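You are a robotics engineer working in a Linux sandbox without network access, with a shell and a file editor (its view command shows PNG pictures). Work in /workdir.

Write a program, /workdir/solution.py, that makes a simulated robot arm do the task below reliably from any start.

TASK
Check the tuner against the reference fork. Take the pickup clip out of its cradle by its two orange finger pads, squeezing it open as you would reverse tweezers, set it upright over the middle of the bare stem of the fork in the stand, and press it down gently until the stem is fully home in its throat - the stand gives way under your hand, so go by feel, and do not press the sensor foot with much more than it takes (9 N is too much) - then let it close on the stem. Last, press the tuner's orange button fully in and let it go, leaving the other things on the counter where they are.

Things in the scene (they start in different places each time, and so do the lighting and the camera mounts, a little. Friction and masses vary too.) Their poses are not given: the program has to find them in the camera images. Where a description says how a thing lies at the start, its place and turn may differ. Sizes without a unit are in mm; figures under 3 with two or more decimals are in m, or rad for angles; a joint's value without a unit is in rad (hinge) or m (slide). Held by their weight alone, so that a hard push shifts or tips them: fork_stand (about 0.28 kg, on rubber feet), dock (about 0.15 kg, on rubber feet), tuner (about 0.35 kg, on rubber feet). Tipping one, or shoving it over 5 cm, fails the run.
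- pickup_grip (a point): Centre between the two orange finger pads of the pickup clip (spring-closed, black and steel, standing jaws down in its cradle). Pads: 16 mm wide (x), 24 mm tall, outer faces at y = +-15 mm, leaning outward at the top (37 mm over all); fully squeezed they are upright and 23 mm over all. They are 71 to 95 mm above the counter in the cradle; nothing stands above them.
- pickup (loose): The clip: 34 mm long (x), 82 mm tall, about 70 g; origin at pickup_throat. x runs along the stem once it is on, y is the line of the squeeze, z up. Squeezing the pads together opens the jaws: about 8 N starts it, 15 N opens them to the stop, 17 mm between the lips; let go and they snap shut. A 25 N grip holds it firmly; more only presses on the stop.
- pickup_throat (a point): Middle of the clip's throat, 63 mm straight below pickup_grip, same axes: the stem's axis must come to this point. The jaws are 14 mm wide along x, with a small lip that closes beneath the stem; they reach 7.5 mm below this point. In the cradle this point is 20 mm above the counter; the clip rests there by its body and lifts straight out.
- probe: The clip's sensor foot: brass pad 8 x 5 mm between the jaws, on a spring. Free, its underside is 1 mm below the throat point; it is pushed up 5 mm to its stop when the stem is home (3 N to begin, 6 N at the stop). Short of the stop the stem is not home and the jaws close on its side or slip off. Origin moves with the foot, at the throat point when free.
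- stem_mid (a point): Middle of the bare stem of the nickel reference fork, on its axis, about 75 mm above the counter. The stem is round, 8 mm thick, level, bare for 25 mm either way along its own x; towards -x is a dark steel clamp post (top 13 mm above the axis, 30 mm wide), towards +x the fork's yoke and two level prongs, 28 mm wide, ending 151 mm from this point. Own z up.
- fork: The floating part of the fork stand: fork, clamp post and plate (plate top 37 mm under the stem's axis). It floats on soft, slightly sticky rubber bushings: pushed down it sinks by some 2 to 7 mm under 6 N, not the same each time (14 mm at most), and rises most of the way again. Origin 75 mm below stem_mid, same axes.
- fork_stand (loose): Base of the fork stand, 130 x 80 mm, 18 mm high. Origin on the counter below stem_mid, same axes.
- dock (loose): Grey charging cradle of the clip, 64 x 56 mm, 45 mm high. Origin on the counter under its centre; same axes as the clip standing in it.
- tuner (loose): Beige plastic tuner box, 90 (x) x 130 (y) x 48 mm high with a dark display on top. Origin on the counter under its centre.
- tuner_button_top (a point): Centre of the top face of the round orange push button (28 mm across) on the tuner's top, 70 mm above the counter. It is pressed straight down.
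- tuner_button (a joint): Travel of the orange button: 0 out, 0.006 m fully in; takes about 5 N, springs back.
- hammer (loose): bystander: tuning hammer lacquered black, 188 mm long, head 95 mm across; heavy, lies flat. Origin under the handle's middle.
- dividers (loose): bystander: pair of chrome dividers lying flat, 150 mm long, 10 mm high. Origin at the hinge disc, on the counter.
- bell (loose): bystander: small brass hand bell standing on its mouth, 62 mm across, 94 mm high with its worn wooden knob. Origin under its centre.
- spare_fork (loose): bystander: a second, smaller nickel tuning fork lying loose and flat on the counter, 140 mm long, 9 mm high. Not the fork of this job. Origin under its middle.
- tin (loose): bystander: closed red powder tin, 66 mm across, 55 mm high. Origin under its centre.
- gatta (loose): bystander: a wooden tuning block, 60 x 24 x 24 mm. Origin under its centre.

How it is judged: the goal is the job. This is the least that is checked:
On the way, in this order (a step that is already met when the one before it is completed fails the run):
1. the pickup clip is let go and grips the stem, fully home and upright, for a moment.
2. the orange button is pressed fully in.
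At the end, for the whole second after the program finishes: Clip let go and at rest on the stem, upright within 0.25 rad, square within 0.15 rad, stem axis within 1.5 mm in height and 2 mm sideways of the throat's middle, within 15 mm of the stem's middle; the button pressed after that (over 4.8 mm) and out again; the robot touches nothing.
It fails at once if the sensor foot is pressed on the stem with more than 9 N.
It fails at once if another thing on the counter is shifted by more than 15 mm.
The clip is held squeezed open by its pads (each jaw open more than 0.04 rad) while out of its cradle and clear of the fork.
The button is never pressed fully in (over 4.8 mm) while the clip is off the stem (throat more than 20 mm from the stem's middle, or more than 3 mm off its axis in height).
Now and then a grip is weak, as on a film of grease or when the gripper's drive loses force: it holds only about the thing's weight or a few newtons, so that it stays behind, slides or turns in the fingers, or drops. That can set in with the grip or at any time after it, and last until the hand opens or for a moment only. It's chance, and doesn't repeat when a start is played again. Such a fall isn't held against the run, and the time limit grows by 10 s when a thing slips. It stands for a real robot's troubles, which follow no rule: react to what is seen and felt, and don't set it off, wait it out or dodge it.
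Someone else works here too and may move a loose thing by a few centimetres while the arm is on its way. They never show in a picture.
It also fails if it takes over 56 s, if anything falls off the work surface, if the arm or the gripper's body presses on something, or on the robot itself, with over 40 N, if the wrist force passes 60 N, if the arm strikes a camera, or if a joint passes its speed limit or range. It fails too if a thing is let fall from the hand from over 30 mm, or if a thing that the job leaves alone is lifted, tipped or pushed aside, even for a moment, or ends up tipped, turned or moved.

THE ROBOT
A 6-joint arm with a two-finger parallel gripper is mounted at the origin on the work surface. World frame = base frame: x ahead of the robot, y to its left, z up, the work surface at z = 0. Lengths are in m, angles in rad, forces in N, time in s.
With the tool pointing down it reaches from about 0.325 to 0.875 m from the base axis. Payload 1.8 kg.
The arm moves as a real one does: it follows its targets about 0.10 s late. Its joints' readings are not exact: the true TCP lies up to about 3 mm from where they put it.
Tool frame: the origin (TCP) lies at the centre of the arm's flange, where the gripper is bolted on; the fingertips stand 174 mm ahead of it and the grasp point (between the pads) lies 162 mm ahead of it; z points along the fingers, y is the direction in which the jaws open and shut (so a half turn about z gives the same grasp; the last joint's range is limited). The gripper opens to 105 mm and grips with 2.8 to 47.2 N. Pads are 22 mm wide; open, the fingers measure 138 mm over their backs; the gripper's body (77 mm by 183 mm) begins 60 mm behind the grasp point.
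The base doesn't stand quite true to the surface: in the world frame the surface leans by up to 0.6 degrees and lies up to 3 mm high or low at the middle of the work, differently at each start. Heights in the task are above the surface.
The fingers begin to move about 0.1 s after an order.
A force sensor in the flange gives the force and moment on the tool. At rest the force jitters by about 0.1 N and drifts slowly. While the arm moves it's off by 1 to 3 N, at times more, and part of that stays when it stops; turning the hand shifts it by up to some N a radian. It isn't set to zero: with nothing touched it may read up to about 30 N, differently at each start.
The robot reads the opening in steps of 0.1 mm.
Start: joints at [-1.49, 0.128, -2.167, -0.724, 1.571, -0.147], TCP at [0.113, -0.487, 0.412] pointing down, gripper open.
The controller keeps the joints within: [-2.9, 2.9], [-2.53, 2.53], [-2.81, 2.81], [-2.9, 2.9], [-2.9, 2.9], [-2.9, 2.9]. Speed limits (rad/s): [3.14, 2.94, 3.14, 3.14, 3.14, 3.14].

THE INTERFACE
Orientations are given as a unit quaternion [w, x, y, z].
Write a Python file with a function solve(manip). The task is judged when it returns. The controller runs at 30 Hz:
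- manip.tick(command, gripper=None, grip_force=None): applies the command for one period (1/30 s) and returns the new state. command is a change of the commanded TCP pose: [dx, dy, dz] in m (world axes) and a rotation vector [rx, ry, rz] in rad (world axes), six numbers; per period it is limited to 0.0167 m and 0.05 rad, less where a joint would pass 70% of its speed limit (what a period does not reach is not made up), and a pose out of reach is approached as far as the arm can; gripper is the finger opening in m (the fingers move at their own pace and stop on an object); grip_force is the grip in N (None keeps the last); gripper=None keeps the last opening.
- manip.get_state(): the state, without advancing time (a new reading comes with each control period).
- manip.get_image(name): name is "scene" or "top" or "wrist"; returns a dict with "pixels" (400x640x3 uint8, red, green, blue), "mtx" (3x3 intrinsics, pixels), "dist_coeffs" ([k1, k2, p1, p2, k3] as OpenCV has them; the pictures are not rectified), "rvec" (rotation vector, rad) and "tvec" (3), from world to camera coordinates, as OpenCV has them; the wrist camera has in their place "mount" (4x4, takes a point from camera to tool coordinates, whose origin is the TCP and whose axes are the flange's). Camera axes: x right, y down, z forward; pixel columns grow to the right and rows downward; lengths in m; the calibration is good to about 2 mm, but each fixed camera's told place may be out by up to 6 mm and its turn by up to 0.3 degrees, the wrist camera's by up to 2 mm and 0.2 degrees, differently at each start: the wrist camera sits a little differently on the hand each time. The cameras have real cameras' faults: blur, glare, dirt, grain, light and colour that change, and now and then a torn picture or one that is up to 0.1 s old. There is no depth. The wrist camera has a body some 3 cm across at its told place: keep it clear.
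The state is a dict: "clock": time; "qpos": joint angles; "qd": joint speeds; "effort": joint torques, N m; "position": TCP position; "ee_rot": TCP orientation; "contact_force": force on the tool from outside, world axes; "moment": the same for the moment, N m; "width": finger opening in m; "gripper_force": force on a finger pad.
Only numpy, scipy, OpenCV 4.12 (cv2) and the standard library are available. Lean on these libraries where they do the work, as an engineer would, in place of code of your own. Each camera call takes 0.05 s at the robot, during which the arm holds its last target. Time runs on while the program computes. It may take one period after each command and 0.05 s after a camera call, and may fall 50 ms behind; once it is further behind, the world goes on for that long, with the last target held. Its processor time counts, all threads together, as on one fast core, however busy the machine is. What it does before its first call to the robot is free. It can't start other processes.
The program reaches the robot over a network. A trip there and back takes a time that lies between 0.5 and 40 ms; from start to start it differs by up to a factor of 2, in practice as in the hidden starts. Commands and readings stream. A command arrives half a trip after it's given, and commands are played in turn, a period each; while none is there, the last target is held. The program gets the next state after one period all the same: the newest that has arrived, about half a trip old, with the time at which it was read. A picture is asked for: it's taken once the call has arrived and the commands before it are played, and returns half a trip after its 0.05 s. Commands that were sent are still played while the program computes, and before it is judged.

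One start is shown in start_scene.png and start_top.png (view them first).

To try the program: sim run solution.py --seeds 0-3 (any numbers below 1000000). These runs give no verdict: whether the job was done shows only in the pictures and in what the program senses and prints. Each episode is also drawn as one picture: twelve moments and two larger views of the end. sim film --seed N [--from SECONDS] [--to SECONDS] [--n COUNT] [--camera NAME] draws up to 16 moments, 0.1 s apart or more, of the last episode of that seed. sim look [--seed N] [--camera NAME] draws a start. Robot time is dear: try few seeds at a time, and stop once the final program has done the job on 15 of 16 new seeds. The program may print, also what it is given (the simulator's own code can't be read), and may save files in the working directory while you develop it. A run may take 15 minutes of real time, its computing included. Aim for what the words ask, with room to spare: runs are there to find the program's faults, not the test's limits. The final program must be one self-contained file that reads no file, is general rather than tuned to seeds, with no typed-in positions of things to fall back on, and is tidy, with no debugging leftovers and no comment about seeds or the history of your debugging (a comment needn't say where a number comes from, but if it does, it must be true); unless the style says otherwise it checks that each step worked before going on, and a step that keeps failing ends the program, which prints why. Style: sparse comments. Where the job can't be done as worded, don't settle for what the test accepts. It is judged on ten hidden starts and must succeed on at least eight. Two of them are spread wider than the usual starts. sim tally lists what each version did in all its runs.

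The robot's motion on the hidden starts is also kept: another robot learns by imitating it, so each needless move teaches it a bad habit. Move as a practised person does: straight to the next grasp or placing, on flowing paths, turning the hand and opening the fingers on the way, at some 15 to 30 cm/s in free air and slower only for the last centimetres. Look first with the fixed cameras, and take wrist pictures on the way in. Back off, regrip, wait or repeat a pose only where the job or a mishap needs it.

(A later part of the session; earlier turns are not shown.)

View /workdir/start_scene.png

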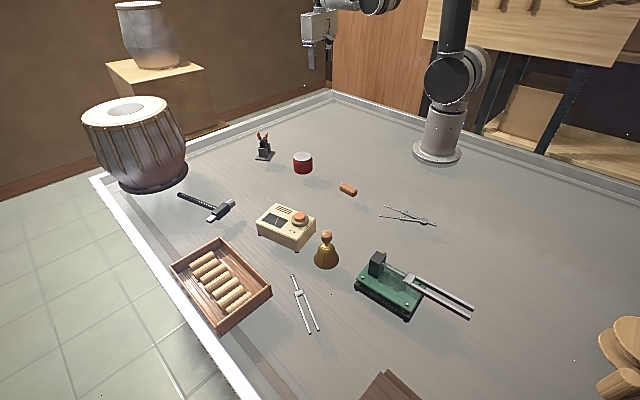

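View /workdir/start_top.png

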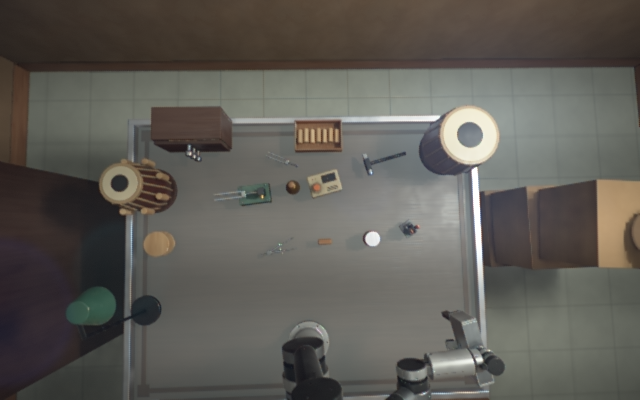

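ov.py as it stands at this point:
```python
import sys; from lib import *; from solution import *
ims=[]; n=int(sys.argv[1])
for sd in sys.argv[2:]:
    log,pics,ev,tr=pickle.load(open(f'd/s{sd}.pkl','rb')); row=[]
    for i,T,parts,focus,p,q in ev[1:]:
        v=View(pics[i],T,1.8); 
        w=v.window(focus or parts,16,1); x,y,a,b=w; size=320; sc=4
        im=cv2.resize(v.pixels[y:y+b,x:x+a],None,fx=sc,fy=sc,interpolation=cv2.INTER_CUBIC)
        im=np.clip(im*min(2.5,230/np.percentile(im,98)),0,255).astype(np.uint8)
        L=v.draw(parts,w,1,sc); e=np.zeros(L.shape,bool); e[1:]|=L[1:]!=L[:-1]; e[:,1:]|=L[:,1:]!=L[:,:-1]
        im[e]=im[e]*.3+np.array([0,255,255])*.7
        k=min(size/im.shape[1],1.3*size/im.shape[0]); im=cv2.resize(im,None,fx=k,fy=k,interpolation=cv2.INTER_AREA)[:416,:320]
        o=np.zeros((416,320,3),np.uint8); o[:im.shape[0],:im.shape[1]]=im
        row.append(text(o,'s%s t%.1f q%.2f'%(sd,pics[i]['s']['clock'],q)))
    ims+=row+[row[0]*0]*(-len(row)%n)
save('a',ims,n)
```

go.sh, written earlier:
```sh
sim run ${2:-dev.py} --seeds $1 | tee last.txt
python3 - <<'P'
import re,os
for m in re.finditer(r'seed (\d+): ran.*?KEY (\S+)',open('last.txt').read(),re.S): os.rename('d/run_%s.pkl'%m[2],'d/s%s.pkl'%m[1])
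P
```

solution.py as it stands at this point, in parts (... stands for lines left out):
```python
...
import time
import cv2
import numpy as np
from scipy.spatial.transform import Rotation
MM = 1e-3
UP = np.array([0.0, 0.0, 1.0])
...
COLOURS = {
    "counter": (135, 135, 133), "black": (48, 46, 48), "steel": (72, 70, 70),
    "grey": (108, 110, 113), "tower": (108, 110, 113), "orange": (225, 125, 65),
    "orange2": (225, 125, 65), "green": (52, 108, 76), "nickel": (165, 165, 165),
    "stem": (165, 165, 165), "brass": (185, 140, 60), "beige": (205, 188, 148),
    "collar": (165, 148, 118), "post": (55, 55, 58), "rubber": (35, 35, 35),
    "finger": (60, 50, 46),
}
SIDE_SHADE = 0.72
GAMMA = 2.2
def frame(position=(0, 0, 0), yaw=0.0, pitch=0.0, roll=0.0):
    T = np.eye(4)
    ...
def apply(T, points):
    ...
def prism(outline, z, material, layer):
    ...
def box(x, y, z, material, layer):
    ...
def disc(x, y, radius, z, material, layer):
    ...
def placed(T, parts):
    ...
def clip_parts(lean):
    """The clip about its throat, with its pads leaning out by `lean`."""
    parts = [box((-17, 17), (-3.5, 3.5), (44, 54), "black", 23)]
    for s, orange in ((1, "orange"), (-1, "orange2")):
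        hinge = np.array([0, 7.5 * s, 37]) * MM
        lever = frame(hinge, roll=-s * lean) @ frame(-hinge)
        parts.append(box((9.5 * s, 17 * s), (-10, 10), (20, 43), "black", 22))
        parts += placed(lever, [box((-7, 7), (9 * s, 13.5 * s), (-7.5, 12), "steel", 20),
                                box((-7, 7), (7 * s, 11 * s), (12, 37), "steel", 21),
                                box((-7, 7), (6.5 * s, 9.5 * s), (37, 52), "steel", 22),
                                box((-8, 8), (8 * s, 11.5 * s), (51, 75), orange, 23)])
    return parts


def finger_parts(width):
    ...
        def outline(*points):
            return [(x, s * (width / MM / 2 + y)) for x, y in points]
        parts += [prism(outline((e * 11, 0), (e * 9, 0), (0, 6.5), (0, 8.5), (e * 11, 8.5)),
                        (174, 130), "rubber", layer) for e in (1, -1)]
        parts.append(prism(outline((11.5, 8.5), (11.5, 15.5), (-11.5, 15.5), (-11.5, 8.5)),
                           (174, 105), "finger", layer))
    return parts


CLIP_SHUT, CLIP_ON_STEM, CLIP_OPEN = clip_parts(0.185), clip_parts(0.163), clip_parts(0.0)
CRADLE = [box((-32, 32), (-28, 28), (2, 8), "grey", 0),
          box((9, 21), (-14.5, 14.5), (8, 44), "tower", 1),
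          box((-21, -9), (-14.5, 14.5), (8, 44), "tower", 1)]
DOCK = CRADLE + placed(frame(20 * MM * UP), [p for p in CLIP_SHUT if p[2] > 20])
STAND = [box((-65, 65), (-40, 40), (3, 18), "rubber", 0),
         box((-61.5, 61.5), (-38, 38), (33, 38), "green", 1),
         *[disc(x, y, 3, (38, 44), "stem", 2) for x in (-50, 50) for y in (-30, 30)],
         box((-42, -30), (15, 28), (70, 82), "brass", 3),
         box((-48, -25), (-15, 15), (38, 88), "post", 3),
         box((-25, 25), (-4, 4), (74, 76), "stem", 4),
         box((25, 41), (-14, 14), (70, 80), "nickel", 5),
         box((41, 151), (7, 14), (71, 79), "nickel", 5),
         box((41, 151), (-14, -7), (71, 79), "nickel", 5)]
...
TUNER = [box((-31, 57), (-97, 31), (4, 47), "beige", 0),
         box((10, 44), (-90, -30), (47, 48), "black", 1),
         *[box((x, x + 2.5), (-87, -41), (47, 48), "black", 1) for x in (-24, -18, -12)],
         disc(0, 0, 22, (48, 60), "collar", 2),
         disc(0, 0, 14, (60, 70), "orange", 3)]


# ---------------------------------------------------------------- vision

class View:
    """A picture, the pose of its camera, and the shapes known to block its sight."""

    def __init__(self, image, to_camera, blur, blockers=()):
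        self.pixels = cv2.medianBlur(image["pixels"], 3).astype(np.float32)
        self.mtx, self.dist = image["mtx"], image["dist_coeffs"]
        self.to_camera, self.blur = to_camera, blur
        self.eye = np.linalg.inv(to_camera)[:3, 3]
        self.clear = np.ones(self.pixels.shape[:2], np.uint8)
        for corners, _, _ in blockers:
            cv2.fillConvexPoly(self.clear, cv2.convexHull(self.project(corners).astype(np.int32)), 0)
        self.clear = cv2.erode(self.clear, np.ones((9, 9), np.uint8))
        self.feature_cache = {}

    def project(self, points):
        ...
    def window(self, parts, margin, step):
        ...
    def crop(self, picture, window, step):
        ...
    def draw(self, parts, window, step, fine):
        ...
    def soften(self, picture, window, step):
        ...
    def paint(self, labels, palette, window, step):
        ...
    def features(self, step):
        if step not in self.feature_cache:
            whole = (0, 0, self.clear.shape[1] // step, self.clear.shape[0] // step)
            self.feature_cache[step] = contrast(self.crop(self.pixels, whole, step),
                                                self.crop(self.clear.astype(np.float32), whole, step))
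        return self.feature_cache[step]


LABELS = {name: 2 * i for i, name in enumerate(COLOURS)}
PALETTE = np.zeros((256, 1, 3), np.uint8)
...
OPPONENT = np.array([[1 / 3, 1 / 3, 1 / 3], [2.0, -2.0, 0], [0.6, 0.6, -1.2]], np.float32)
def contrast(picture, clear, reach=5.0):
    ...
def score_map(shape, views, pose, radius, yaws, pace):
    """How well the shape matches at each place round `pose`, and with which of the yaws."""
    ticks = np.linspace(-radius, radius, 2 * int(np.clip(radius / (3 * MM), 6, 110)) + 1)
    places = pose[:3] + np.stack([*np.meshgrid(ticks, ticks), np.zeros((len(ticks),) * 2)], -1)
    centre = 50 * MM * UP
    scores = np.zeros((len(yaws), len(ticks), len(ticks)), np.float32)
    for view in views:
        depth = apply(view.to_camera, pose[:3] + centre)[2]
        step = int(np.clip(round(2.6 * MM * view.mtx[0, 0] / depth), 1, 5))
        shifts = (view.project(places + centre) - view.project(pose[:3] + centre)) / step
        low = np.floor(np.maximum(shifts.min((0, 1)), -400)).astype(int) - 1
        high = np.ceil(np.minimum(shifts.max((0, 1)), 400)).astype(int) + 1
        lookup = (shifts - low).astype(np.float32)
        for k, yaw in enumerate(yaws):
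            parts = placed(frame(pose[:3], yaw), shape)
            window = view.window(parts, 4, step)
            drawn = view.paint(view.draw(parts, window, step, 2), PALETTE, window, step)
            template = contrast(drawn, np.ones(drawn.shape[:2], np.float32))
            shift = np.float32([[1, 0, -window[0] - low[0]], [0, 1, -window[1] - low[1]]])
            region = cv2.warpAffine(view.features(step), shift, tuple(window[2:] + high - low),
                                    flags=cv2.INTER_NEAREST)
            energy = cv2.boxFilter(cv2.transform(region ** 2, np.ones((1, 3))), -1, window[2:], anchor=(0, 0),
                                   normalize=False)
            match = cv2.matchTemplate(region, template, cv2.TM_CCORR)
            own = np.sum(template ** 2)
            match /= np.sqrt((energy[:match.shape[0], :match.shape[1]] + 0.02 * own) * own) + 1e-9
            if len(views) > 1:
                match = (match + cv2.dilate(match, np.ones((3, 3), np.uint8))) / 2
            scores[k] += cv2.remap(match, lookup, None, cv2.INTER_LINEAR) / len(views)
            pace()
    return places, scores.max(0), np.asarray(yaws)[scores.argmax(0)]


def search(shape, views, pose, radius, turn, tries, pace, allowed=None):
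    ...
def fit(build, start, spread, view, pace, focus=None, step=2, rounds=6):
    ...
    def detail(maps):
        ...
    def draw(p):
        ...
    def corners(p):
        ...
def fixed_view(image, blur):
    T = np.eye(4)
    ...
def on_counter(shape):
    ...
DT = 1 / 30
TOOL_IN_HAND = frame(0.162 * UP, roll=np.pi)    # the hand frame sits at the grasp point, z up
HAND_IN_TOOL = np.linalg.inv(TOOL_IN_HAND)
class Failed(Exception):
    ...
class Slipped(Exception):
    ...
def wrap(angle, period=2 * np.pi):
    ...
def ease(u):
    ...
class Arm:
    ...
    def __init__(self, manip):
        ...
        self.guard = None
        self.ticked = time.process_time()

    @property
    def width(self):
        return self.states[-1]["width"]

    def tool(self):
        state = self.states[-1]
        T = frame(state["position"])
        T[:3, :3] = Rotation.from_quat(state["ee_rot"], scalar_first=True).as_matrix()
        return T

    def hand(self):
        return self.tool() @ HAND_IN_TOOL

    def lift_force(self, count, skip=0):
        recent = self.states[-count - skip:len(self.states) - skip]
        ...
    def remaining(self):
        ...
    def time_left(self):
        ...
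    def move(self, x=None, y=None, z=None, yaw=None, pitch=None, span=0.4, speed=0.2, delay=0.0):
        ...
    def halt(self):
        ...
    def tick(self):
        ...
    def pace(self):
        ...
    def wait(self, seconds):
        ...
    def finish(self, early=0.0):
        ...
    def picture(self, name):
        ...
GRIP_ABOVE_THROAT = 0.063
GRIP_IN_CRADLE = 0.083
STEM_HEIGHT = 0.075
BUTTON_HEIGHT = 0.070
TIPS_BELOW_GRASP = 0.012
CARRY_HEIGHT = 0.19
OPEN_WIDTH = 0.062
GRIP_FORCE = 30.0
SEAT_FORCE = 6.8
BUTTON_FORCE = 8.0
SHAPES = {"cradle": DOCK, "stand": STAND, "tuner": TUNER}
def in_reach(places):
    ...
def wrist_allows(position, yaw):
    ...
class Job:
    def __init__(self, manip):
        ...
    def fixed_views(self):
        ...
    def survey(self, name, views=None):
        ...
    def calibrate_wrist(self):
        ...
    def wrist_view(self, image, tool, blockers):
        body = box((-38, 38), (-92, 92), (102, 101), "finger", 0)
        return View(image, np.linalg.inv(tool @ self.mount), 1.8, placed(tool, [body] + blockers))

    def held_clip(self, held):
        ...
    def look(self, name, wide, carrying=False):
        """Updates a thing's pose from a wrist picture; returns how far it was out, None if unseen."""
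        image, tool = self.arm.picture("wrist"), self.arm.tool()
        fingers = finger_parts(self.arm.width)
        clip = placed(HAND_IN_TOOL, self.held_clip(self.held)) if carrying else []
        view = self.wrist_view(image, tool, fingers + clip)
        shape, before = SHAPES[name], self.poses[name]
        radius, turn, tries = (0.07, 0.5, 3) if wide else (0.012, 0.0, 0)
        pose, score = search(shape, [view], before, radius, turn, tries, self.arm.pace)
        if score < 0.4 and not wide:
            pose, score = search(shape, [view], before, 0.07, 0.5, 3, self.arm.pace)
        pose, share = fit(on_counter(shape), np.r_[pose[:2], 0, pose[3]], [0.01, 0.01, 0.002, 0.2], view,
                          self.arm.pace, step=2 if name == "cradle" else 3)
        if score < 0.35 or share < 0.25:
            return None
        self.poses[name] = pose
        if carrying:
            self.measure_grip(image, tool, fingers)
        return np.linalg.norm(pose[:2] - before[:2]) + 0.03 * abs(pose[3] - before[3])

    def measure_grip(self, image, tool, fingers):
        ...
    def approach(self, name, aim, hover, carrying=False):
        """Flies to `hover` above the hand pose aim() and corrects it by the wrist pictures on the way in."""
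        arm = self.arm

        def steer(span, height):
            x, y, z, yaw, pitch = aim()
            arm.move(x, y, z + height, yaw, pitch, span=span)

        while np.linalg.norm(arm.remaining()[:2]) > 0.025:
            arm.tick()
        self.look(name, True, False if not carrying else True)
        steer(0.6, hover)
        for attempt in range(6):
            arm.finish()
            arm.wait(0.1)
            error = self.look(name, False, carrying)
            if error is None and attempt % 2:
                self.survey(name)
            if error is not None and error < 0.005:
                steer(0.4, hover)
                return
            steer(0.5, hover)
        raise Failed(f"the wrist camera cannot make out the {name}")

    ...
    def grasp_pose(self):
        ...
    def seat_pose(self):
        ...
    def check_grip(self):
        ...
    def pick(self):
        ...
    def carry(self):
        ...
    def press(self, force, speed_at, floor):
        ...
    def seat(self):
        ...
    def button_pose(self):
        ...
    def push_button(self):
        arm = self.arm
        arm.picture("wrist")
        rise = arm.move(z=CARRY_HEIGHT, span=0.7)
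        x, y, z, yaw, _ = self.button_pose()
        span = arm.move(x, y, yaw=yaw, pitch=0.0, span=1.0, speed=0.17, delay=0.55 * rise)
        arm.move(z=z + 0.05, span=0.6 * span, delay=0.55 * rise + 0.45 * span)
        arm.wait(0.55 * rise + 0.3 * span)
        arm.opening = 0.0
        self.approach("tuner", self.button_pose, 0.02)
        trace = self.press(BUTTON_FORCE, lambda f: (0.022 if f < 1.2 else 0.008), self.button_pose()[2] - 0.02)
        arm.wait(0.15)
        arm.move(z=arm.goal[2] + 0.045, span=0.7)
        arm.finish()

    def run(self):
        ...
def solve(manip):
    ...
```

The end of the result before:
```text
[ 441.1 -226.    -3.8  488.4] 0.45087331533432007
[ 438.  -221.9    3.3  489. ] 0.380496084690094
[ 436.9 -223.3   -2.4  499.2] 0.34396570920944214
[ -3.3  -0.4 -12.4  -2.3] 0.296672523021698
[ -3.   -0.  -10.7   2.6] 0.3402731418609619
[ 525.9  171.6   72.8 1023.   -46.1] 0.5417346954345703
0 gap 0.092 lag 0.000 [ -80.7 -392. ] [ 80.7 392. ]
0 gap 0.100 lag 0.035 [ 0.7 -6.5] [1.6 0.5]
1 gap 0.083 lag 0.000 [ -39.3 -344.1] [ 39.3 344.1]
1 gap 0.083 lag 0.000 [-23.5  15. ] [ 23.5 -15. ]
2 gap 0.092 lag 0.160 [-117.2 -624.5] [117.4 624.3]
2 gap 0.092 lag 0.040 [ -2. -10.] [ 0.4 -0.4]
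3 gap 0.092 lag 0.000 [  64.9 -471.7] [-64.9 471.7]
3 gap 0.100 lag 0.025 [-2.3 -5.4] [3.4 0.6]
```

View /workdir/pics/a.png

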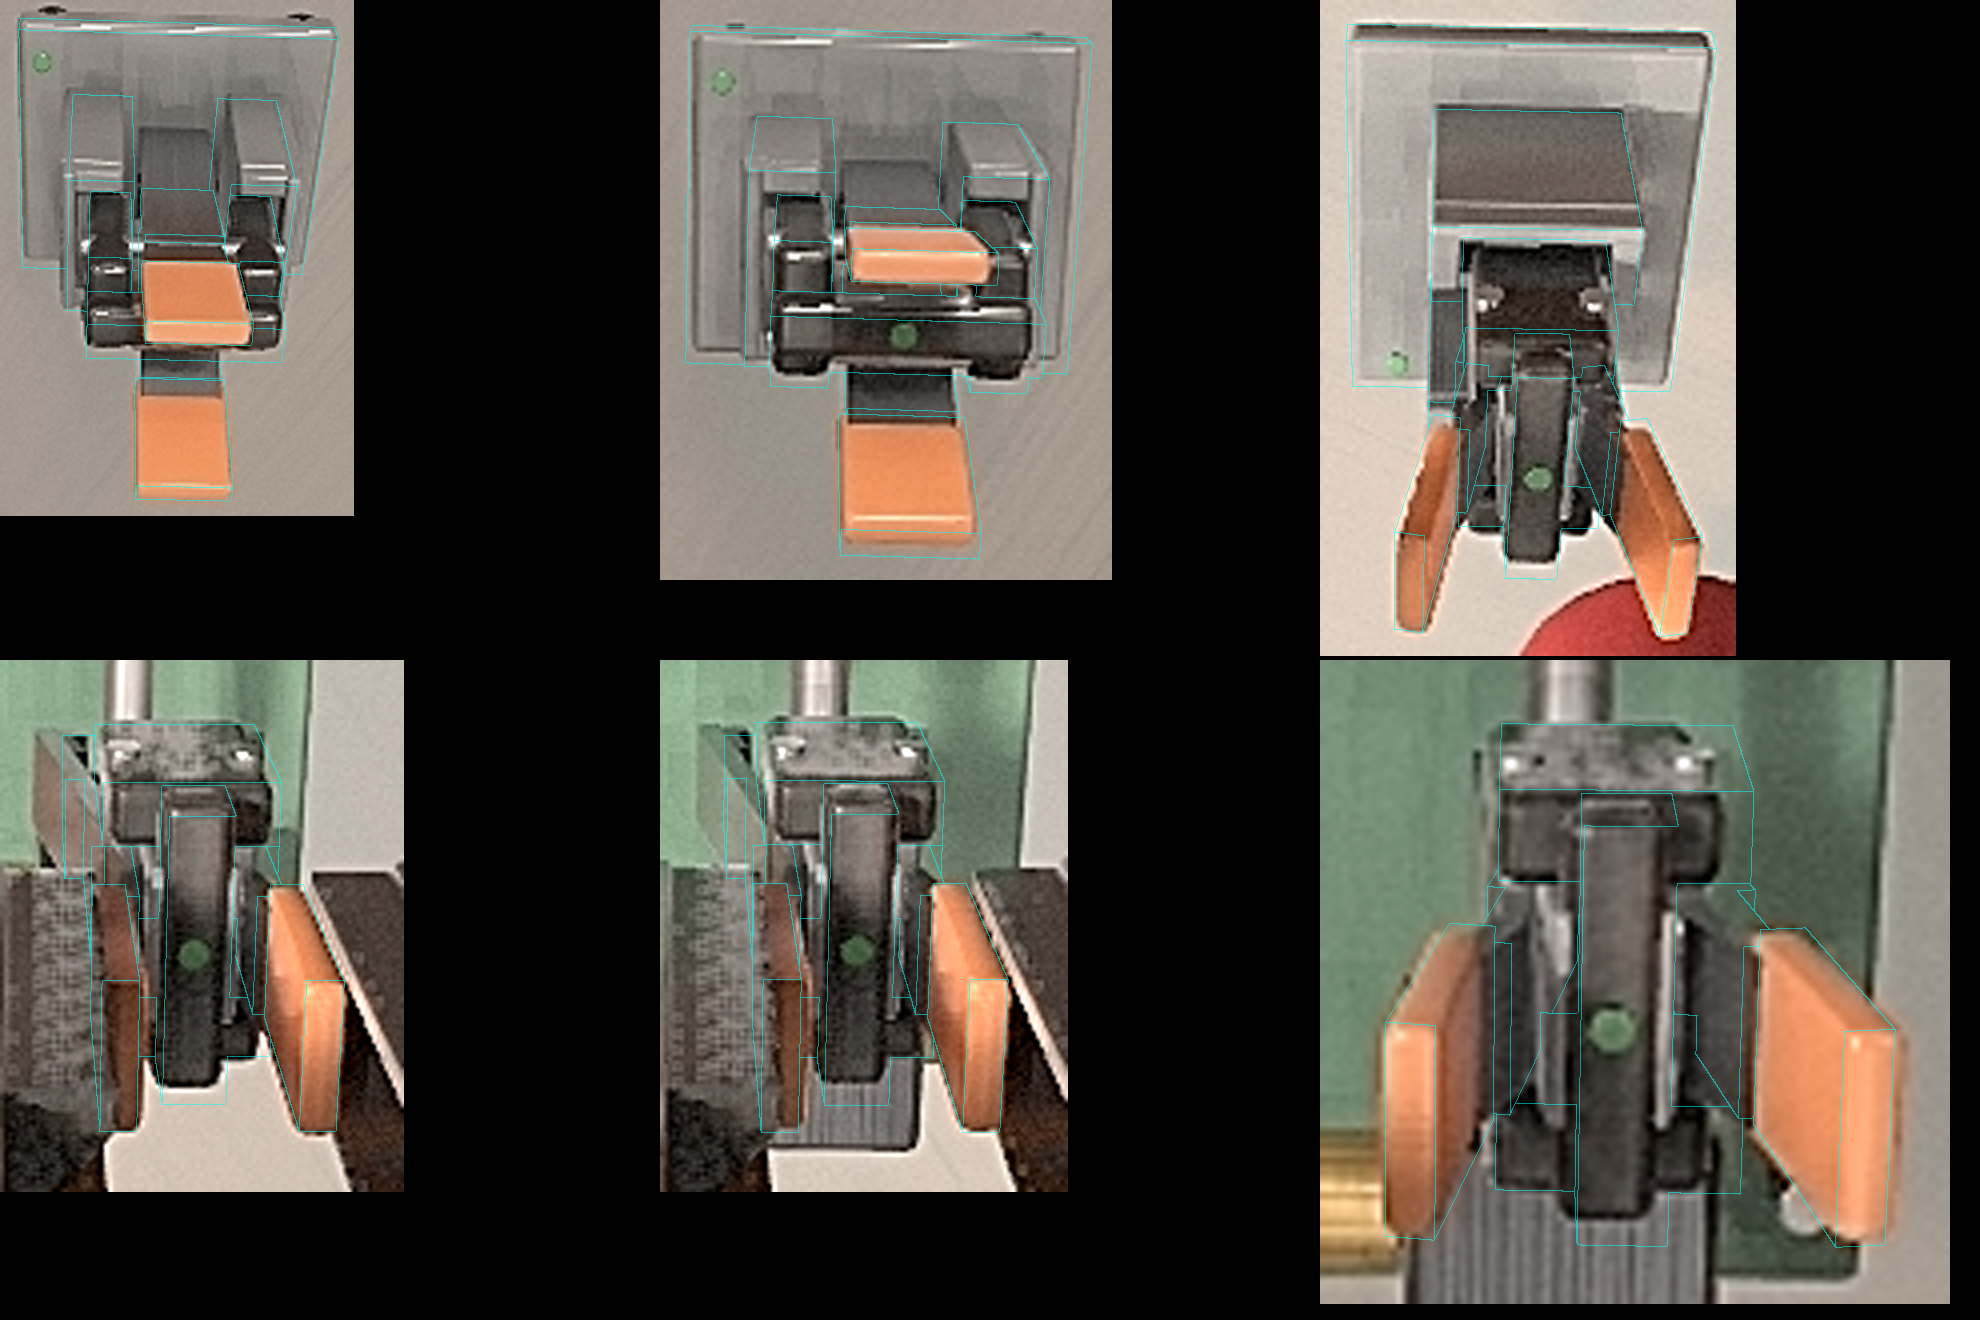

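```bash
cd /workdir; python3 - <<'E'
s=open('solution.py').read()
def R(a,b):
    global s
    assert s.count(a)==1,a
    s=s.replace(a,b)
R('box((-17, 17), (-3.5, 3.5), (44, 54)','box((-16, 16), (-3, 3), (42, 53)')
R('box((9.5 * s, 17 * s), (-10, 10), (20, 43)','box((9.5 * s, 16 * s), (-9, 9), (20, 42)')
R('(9 * s, 13.5 * s), (-7.5, 12)','(11 * s, 16 * s), (-7.5, 8)')
R('(7 * s, 11 * s), (12, 37), "steel", 21','(8 * s, 13 * s), (8, 22), "steel", 21),\n                                box((-7, 7), (7 * s, 10.5 * s), (22, 37), "steel", 21')
R('box((-8, 8), (8 * s, 11.5 * s), (51, 75)','box((-7.7, 7.7), (7.9 * s, 11.2 * s), (51.3, 74.7)')
R('box((-32, 32), (-28, 28), (2, 8)','box((-31.5, 31.5), (-27.5, 27.5), (2, 8)')
R('(9, 21), (-14.5, 14.5)','(9, 20.5), (-14, 14)');R('(-21, -9), (-14.5, 14.5)','(-20.5, -9), (-14, 14)')
R('''            region = cv2.warpAffine(view.features(step), shift, tuple(window[2:] + high - low),
                                    flags=cv2.INTER_NEAREST)
''','''            region, clear = (cv2.warpAffine(a, shift, tuple(window[2:] + high - low), flags=cv2.INTER_NEAREST)
                             for a in view.features(step))
''')
R('''            own = np.sum(template ** 2)
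            match /= np.sqrt((energy[:match.shape[0], :match.shape[1]] + 0.02 * own) * own) + 1e-9
''','''            own = np.sum(template ** 2)
            shown = own if view.unblocked else np.maximum(
                cv2.matchTemplate(clear, np.sum(template ** 2, -1), cv2.TM_CCORR), 0.5 * own)
            match /= np.sqrt((energy[:match.shape[0], :match.shape[1]] + 0.02 * own) * shown) + 1e-9
''')
R('''            self.feature_cache[step] = contrast(self.crop(self.pixels, whole, step),
                                                self.crop(self.clear.astype(np.float32), whole, step))
''','''            clear = self.crop(self.clear.astype(np.float32), whole, step)
            self.feature_cache[step] = contrast(self.crop(self.pixels, whole, step), clear), clear
''')
R('''    def __init__(self, image, to_camera, blur, blockers=()):''','''    def __init__(self, image, to_camera, blur, blockers=(), last_row=None):''')
R('''        self.feature_cache = {}
''','''        if last_row:
            self.clear[last_row:] = 0
        self.unblocked = self.clear.all()
        self.feature_cache = {}
''')
R('''        body = box((-38, 38), (-92, 92), (102, 101), "finger", 0)
        return View(image, np.linalg.inv(tool @ self.mount), 1.8, placed(tool, [body] + blockers))
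''','''        return View(image, np.linalg.inv(tool @ self.mount), 1.8, placed(tool, blockers), GRIPPER_BODY_ROW)
''')
R('''SHAPES =''','''GRIPPER_BODY_ROW = 326    # from this row down the wrist camera sees the gripper itself
SHAPES =''')
R('''    def tool(self):
        state = self.states[-1]
        T = frame(state["position"])
        T[:3, :3] = Rotation.from_quat(state["ee_rot"], scalar_first=True).as_matrix()
        return T
''','''    def tool(self, ago=0.0):
        """The measured tool pose, now or a moment ago."""
        last, earlier = self.states[-1], self.states[-2:][0]
        u = min(1.0, ago / max(last["clock"] - earlier["clock"], DT))
        turns = Rotation.from_quat([last["ee_rot"], earlier["ee_rot"]], scalar_first=True)
        T = frame((1 - u) * last["position"] + u * earlier["position"])
        T[:3, :3] = turns.mean([1 - u, u]).as_matrix()
        return T
''')
R('self.arm.picture("wrist"), self.arm.tool()','self.arm.picture("wrist"), self.arm.tool(ago=0.045)')
R('''        while np.linalg.norm(arm.remaining()[:2]) > 0.025:
            arm.tick()
        self.look(name, True, False if not carrying else True)
        steer(0.6, hover)
        for attempt in range(6):
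            arm.finish()
            arm.wait(0.1)
            error''','''        while np.linalg.norm(arm.remaining()[:2]) > 0.012:
            arm.tick()
        self.look(name, True, carrying)
        steer(0.7, hover)
        for attempt in range(6):
            arm.finish()
            error''')
R('error < 0.005','error < 0.01')
R('''        arm.wait(0.55 * rise + 0.3 * span)
        arm.opening = 0.0
        self.approach("tuner", self.button_pose, 0.02)
''','''        self.approach("tuner", self.button_pose, 0.025)
        arm.opening = 0.0
''')
open('solution.py','w').write(s)
E
python3 t3.py; bash go.sh 4-7; python3 ov.py 8 4 5 6 7
```

View /workdir/pics/a.png

```text
[ 439.2 -223.5    0.4  491.1] 0.4652613401412964
[ 438.5 -222.8   -0.4  496.4] 0.4517859220504761
[ 438.2 -222.5   -0.4  501.8] 0.3527928590774536
[ -2.3  -0.2 -10.1  -6.4] 0.3152567744255066
[-1.6  0.3 -7.8 -6.2] 0.3548285961151123
[ 525.8  173.2   76.3 1022.   -37.3] 0.5764210224151611
seed 4: ran (21.66 s, 0.06 s of it while the program computed)
  peaks (forces smoothed over 0.04 s; joint_speed as a share of its limit): {'wrist_N': 18.79, 'joint_speed': 0.2}
  printed:
      0.17 fit [1.1 0.1 1. ] 0.62
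      1.07 search [ 567. -337.    0.    0.] 0.71
      2.13 search [ 497.    82.     0.  1047.2] 0.56
      3.17 search [ 585.   -48.     0.  -261.8] 0.73
      3.72 search [ 576. -331.    0.    0.] 0.76
      3.78 fit [ 573.6 -332.1    0.7   -2.9] 0.72
      4.57 search [ 573.6 -332.1    0.7   -2.9] 0.75
      4.63 fit [ 573.3 -332.3    2.1  -21.8] 0.70
      8.85 search [ 503.1   88.1    0.  1047.2] 0.71
      8.95 fit [ 503.7   87.    -1.  1091.5] 0.59
      9.05 fit [-1.  -0.3 -1.7 -2.2] 0.59
      9.88 search [ 503.7   84.    -1.  1091.5] 0.70
      9.94 fit [ 503.6   86.     0.1 1079.3] 0.71
      10.04 fit [-1.5 -0.4 -3.  -7.9] 0.69
      press 10.04-14.84 start 169.2 touch 145.4 end 135.5 F 6.9 lat [ 0.3 -0.4] w 22.5
      16.81 search [ 591.1  -41.9    0.  -261.8] 0.70
      16.91 fit [ 591.5  -42.2   -1.2 -305.8] 0.56
      17.69 search [ 591.5  -42.2   -1.2 -305.8] 0.67
      17.79 fit [ 591.8  -43.4   -2.5 -303.4] 0.51
      press 17.79-19.49 start 103.6 touch 84.9 end 78.8 F 8.6 lat [ 1.6 -1.3] w 0.4
    KEY 216773_13609
seed 5: ran (23.55 s, 0.06 s of it while the program computed)
  peaks (forces smoothed over 0.04 s; joint_speed as a share of its limit): {'wrist_N': 18.52, 'joint_speed': 0.27}
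  printed:
      0.17 fit [2.  0.4 0. ] 0.65
      1.08 search [ 590.  -169.     0.  -261.8] 0.71
      2.18 search [ 645.  137.    0. 1309.] 0.69
      3.22 search [ 428. -205.    0.    0.] 0.58
      4.24 search [ 587.  -166.     0.  -141.8] 0.76
      4.28 fit [ 588.1 -166.6    0.4 -116.4] 0.73
      5.07 search [ 588.1 -166.6    0.4 -116.4] 0.79
      5.13 fit [ 587.  -167.    -1.2 -110.4] 0.63
      8.97 search [ 648.  146.    0. 1309.] 0.77
      9.03 fit [ 647.1  144.1   -0.7 1327.5] 0.68
      9.13 fit [ -1.9  -0.4  -6.8 -17.5] 0.76
      9.97 search [ 647.1  144.1   -0.7 1327.5] 0.78
      10.07 fit [ 646.6  142.1   -0.2 1309.5] 0.70
      10.17 fit [ -2.9  -1.   -9.4 -26. ] 0.85
      press 10.17-15.57 start 175.1 touch 144.8 end 134.9 F 6.8 lat [ 0.1 -0.5] w 22.5
      18.78 search [ 431. -202.    0.    0.] 0.76
      18.82 fit [ 430.8 -202.8   -4.1  -16.3] 0.61
      19.61 search [ 430.8 -202.8   -4.1  -16.3] 0.79
      19.74 fit [ 430.6 -204.5   -7.4  -27.5] 0.60
      press 19.74-21.38 start 99.5 touch 79.9 end 74.4 F 9.0 lat [ 0.6 -1. ] w 0.4
    KEY 216775_13606
seed 6: ran (23.54 s, 0.06 s of it while the program computed)
  peaks (forces smoothed over 0.04 s; joint_speed as a share of its limit): {'wrist_N': 15.17, 'joint_speed': 0.2}
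  printed:
      0.13 fit [ 0.7  0.7 -1.9] 0.60
      1.03 search [ 565.  -244.     0.  -261.8] 0.61
      2.13 search [ 585.  180.    0. 1309.] 0.48
      3.07 search [ 470.  -335.     0.   261.8] 0.65
      3.86 search [ 568.  -237.9    0.  -141.8] 0.68
      3.89 fit [ 566.  -238.    -0.2 -207.1] 0.81
      4.67 search [ 566.  -238.    -0.2 -207.1] 0.62
      4.71 fit [ 565.4 -238.5    1.7 -221.9] 0.69
      8.93 search [ 588.  186.    0. 1429.] 0.72
      9.00 fit [ 588.3  185.3   -1.7 1420.7] 0.70
      9.13 fit [-1.4 -0.2 -2.3  8.9] 0.49
      9.95 search [ 588.3  182.3   -1.7 1420.7] 0.75
      10.05 fit [ 587.9  183.    -0.8 1405.7] 0.76
      10.15 fit [-1.9 -0.5 -4.2 -5.9] 0.61
      press 10.15-14.75 start 169.5 touch 145.3 end 135.5 F 6.8 lat [ 0.3 -0.4] w 22.5
      18.62 search [ 479.  -329.     0.   141.8] 0.71
      18.69 fit [ 476.9 -328.2   -0.8  166.4] 0.56
      19.48 search [ 476.9 -328.2   -0.8  166.4] 0.67
      19.61 fit [ 477.5 -326.9    0.2  158.6] 0.55
      press 19.61-21.38 start 105.8 touch 84.3 end 78.7 F 8.7 lat [-0.2 -0.9] w 0.4
    KEY 216775_13610
seed 7: ran (21.57 s, 0.05 s of it while the program computed)
  peaks (forces smoothed over 0.04 s; joint_speed as a share of its limit): {'wrist_N': 18.75, 'joint_speed': 0.24}
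  printed:
      0.17 fit [ 0.5 -0.2 -0.5] 0.61
      1.11 search [ 554.  -244.     0.   261.8] 0.74
      2.17 search [ 607.   53.    0. 1309.] 0.63
      3.31 search [ 445.   -84.     0.  -523.6] 0.74
      3.87 search [ 560.1 -241.     0.   381.8] 0.83
      3.90 fit [ 559.6 -240.7    0.1  342.8] 0.88
      4.69 search [ 559.6 -240.7    0.1  342.8] 0.83
      4.76 fit [ 558.4 -240.9   -0.3  334.8] 0.84
      8.36 search [ 610.1   56.     0.  1309. ] 0.64
      8.46 fit [ 610.5   57.3   -1.2 1261.4] 0.75
      8.56 fit [-2.4 -0.4 -4.  38.2] 0.73
      9.39 search [ 610.5   54.3   -1.2 1261.4] 0.69
      9.53 fit [ 609.6   55.    -2.2 1235.1] 0.76
      9.62 fit [-3.1 -0.6 -5.7 -6.3] 0.75
      press 9.62-14.62 start 172.9 touch 145.4 end 135.8 F 6.8 lat [ 0.4 -0.4] w 22.5
      16.88 search [ 445.   -81.     0.  -403.6] 0.79
      16.94 fit [ 444.9  -82.4   -4.1 -431.6] 0.69
      17.73 search [ 444.9  -85.4   -4.1 -431.6] 0.72
      17.83 fit [ 444.8  -84.9   -5.2 -456.2] 0.53
      press 17.83-19.40 start 100.7 touch 82.8 end 77.3 F 8.2 lat [ 1.  -0.7] w 0.4
    KEY 216772_13612
seed 4 drawn, picture: /workdir/pics/film_24_4.png
seed 5 drawn, picture: /workdir/pics/film_24_5.png
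seed 6 drawn, picture: /workdir/pics/film_24_6.png
seed 7 drawn, picture: /workdir/pics/film_24_7.png
4 run
```

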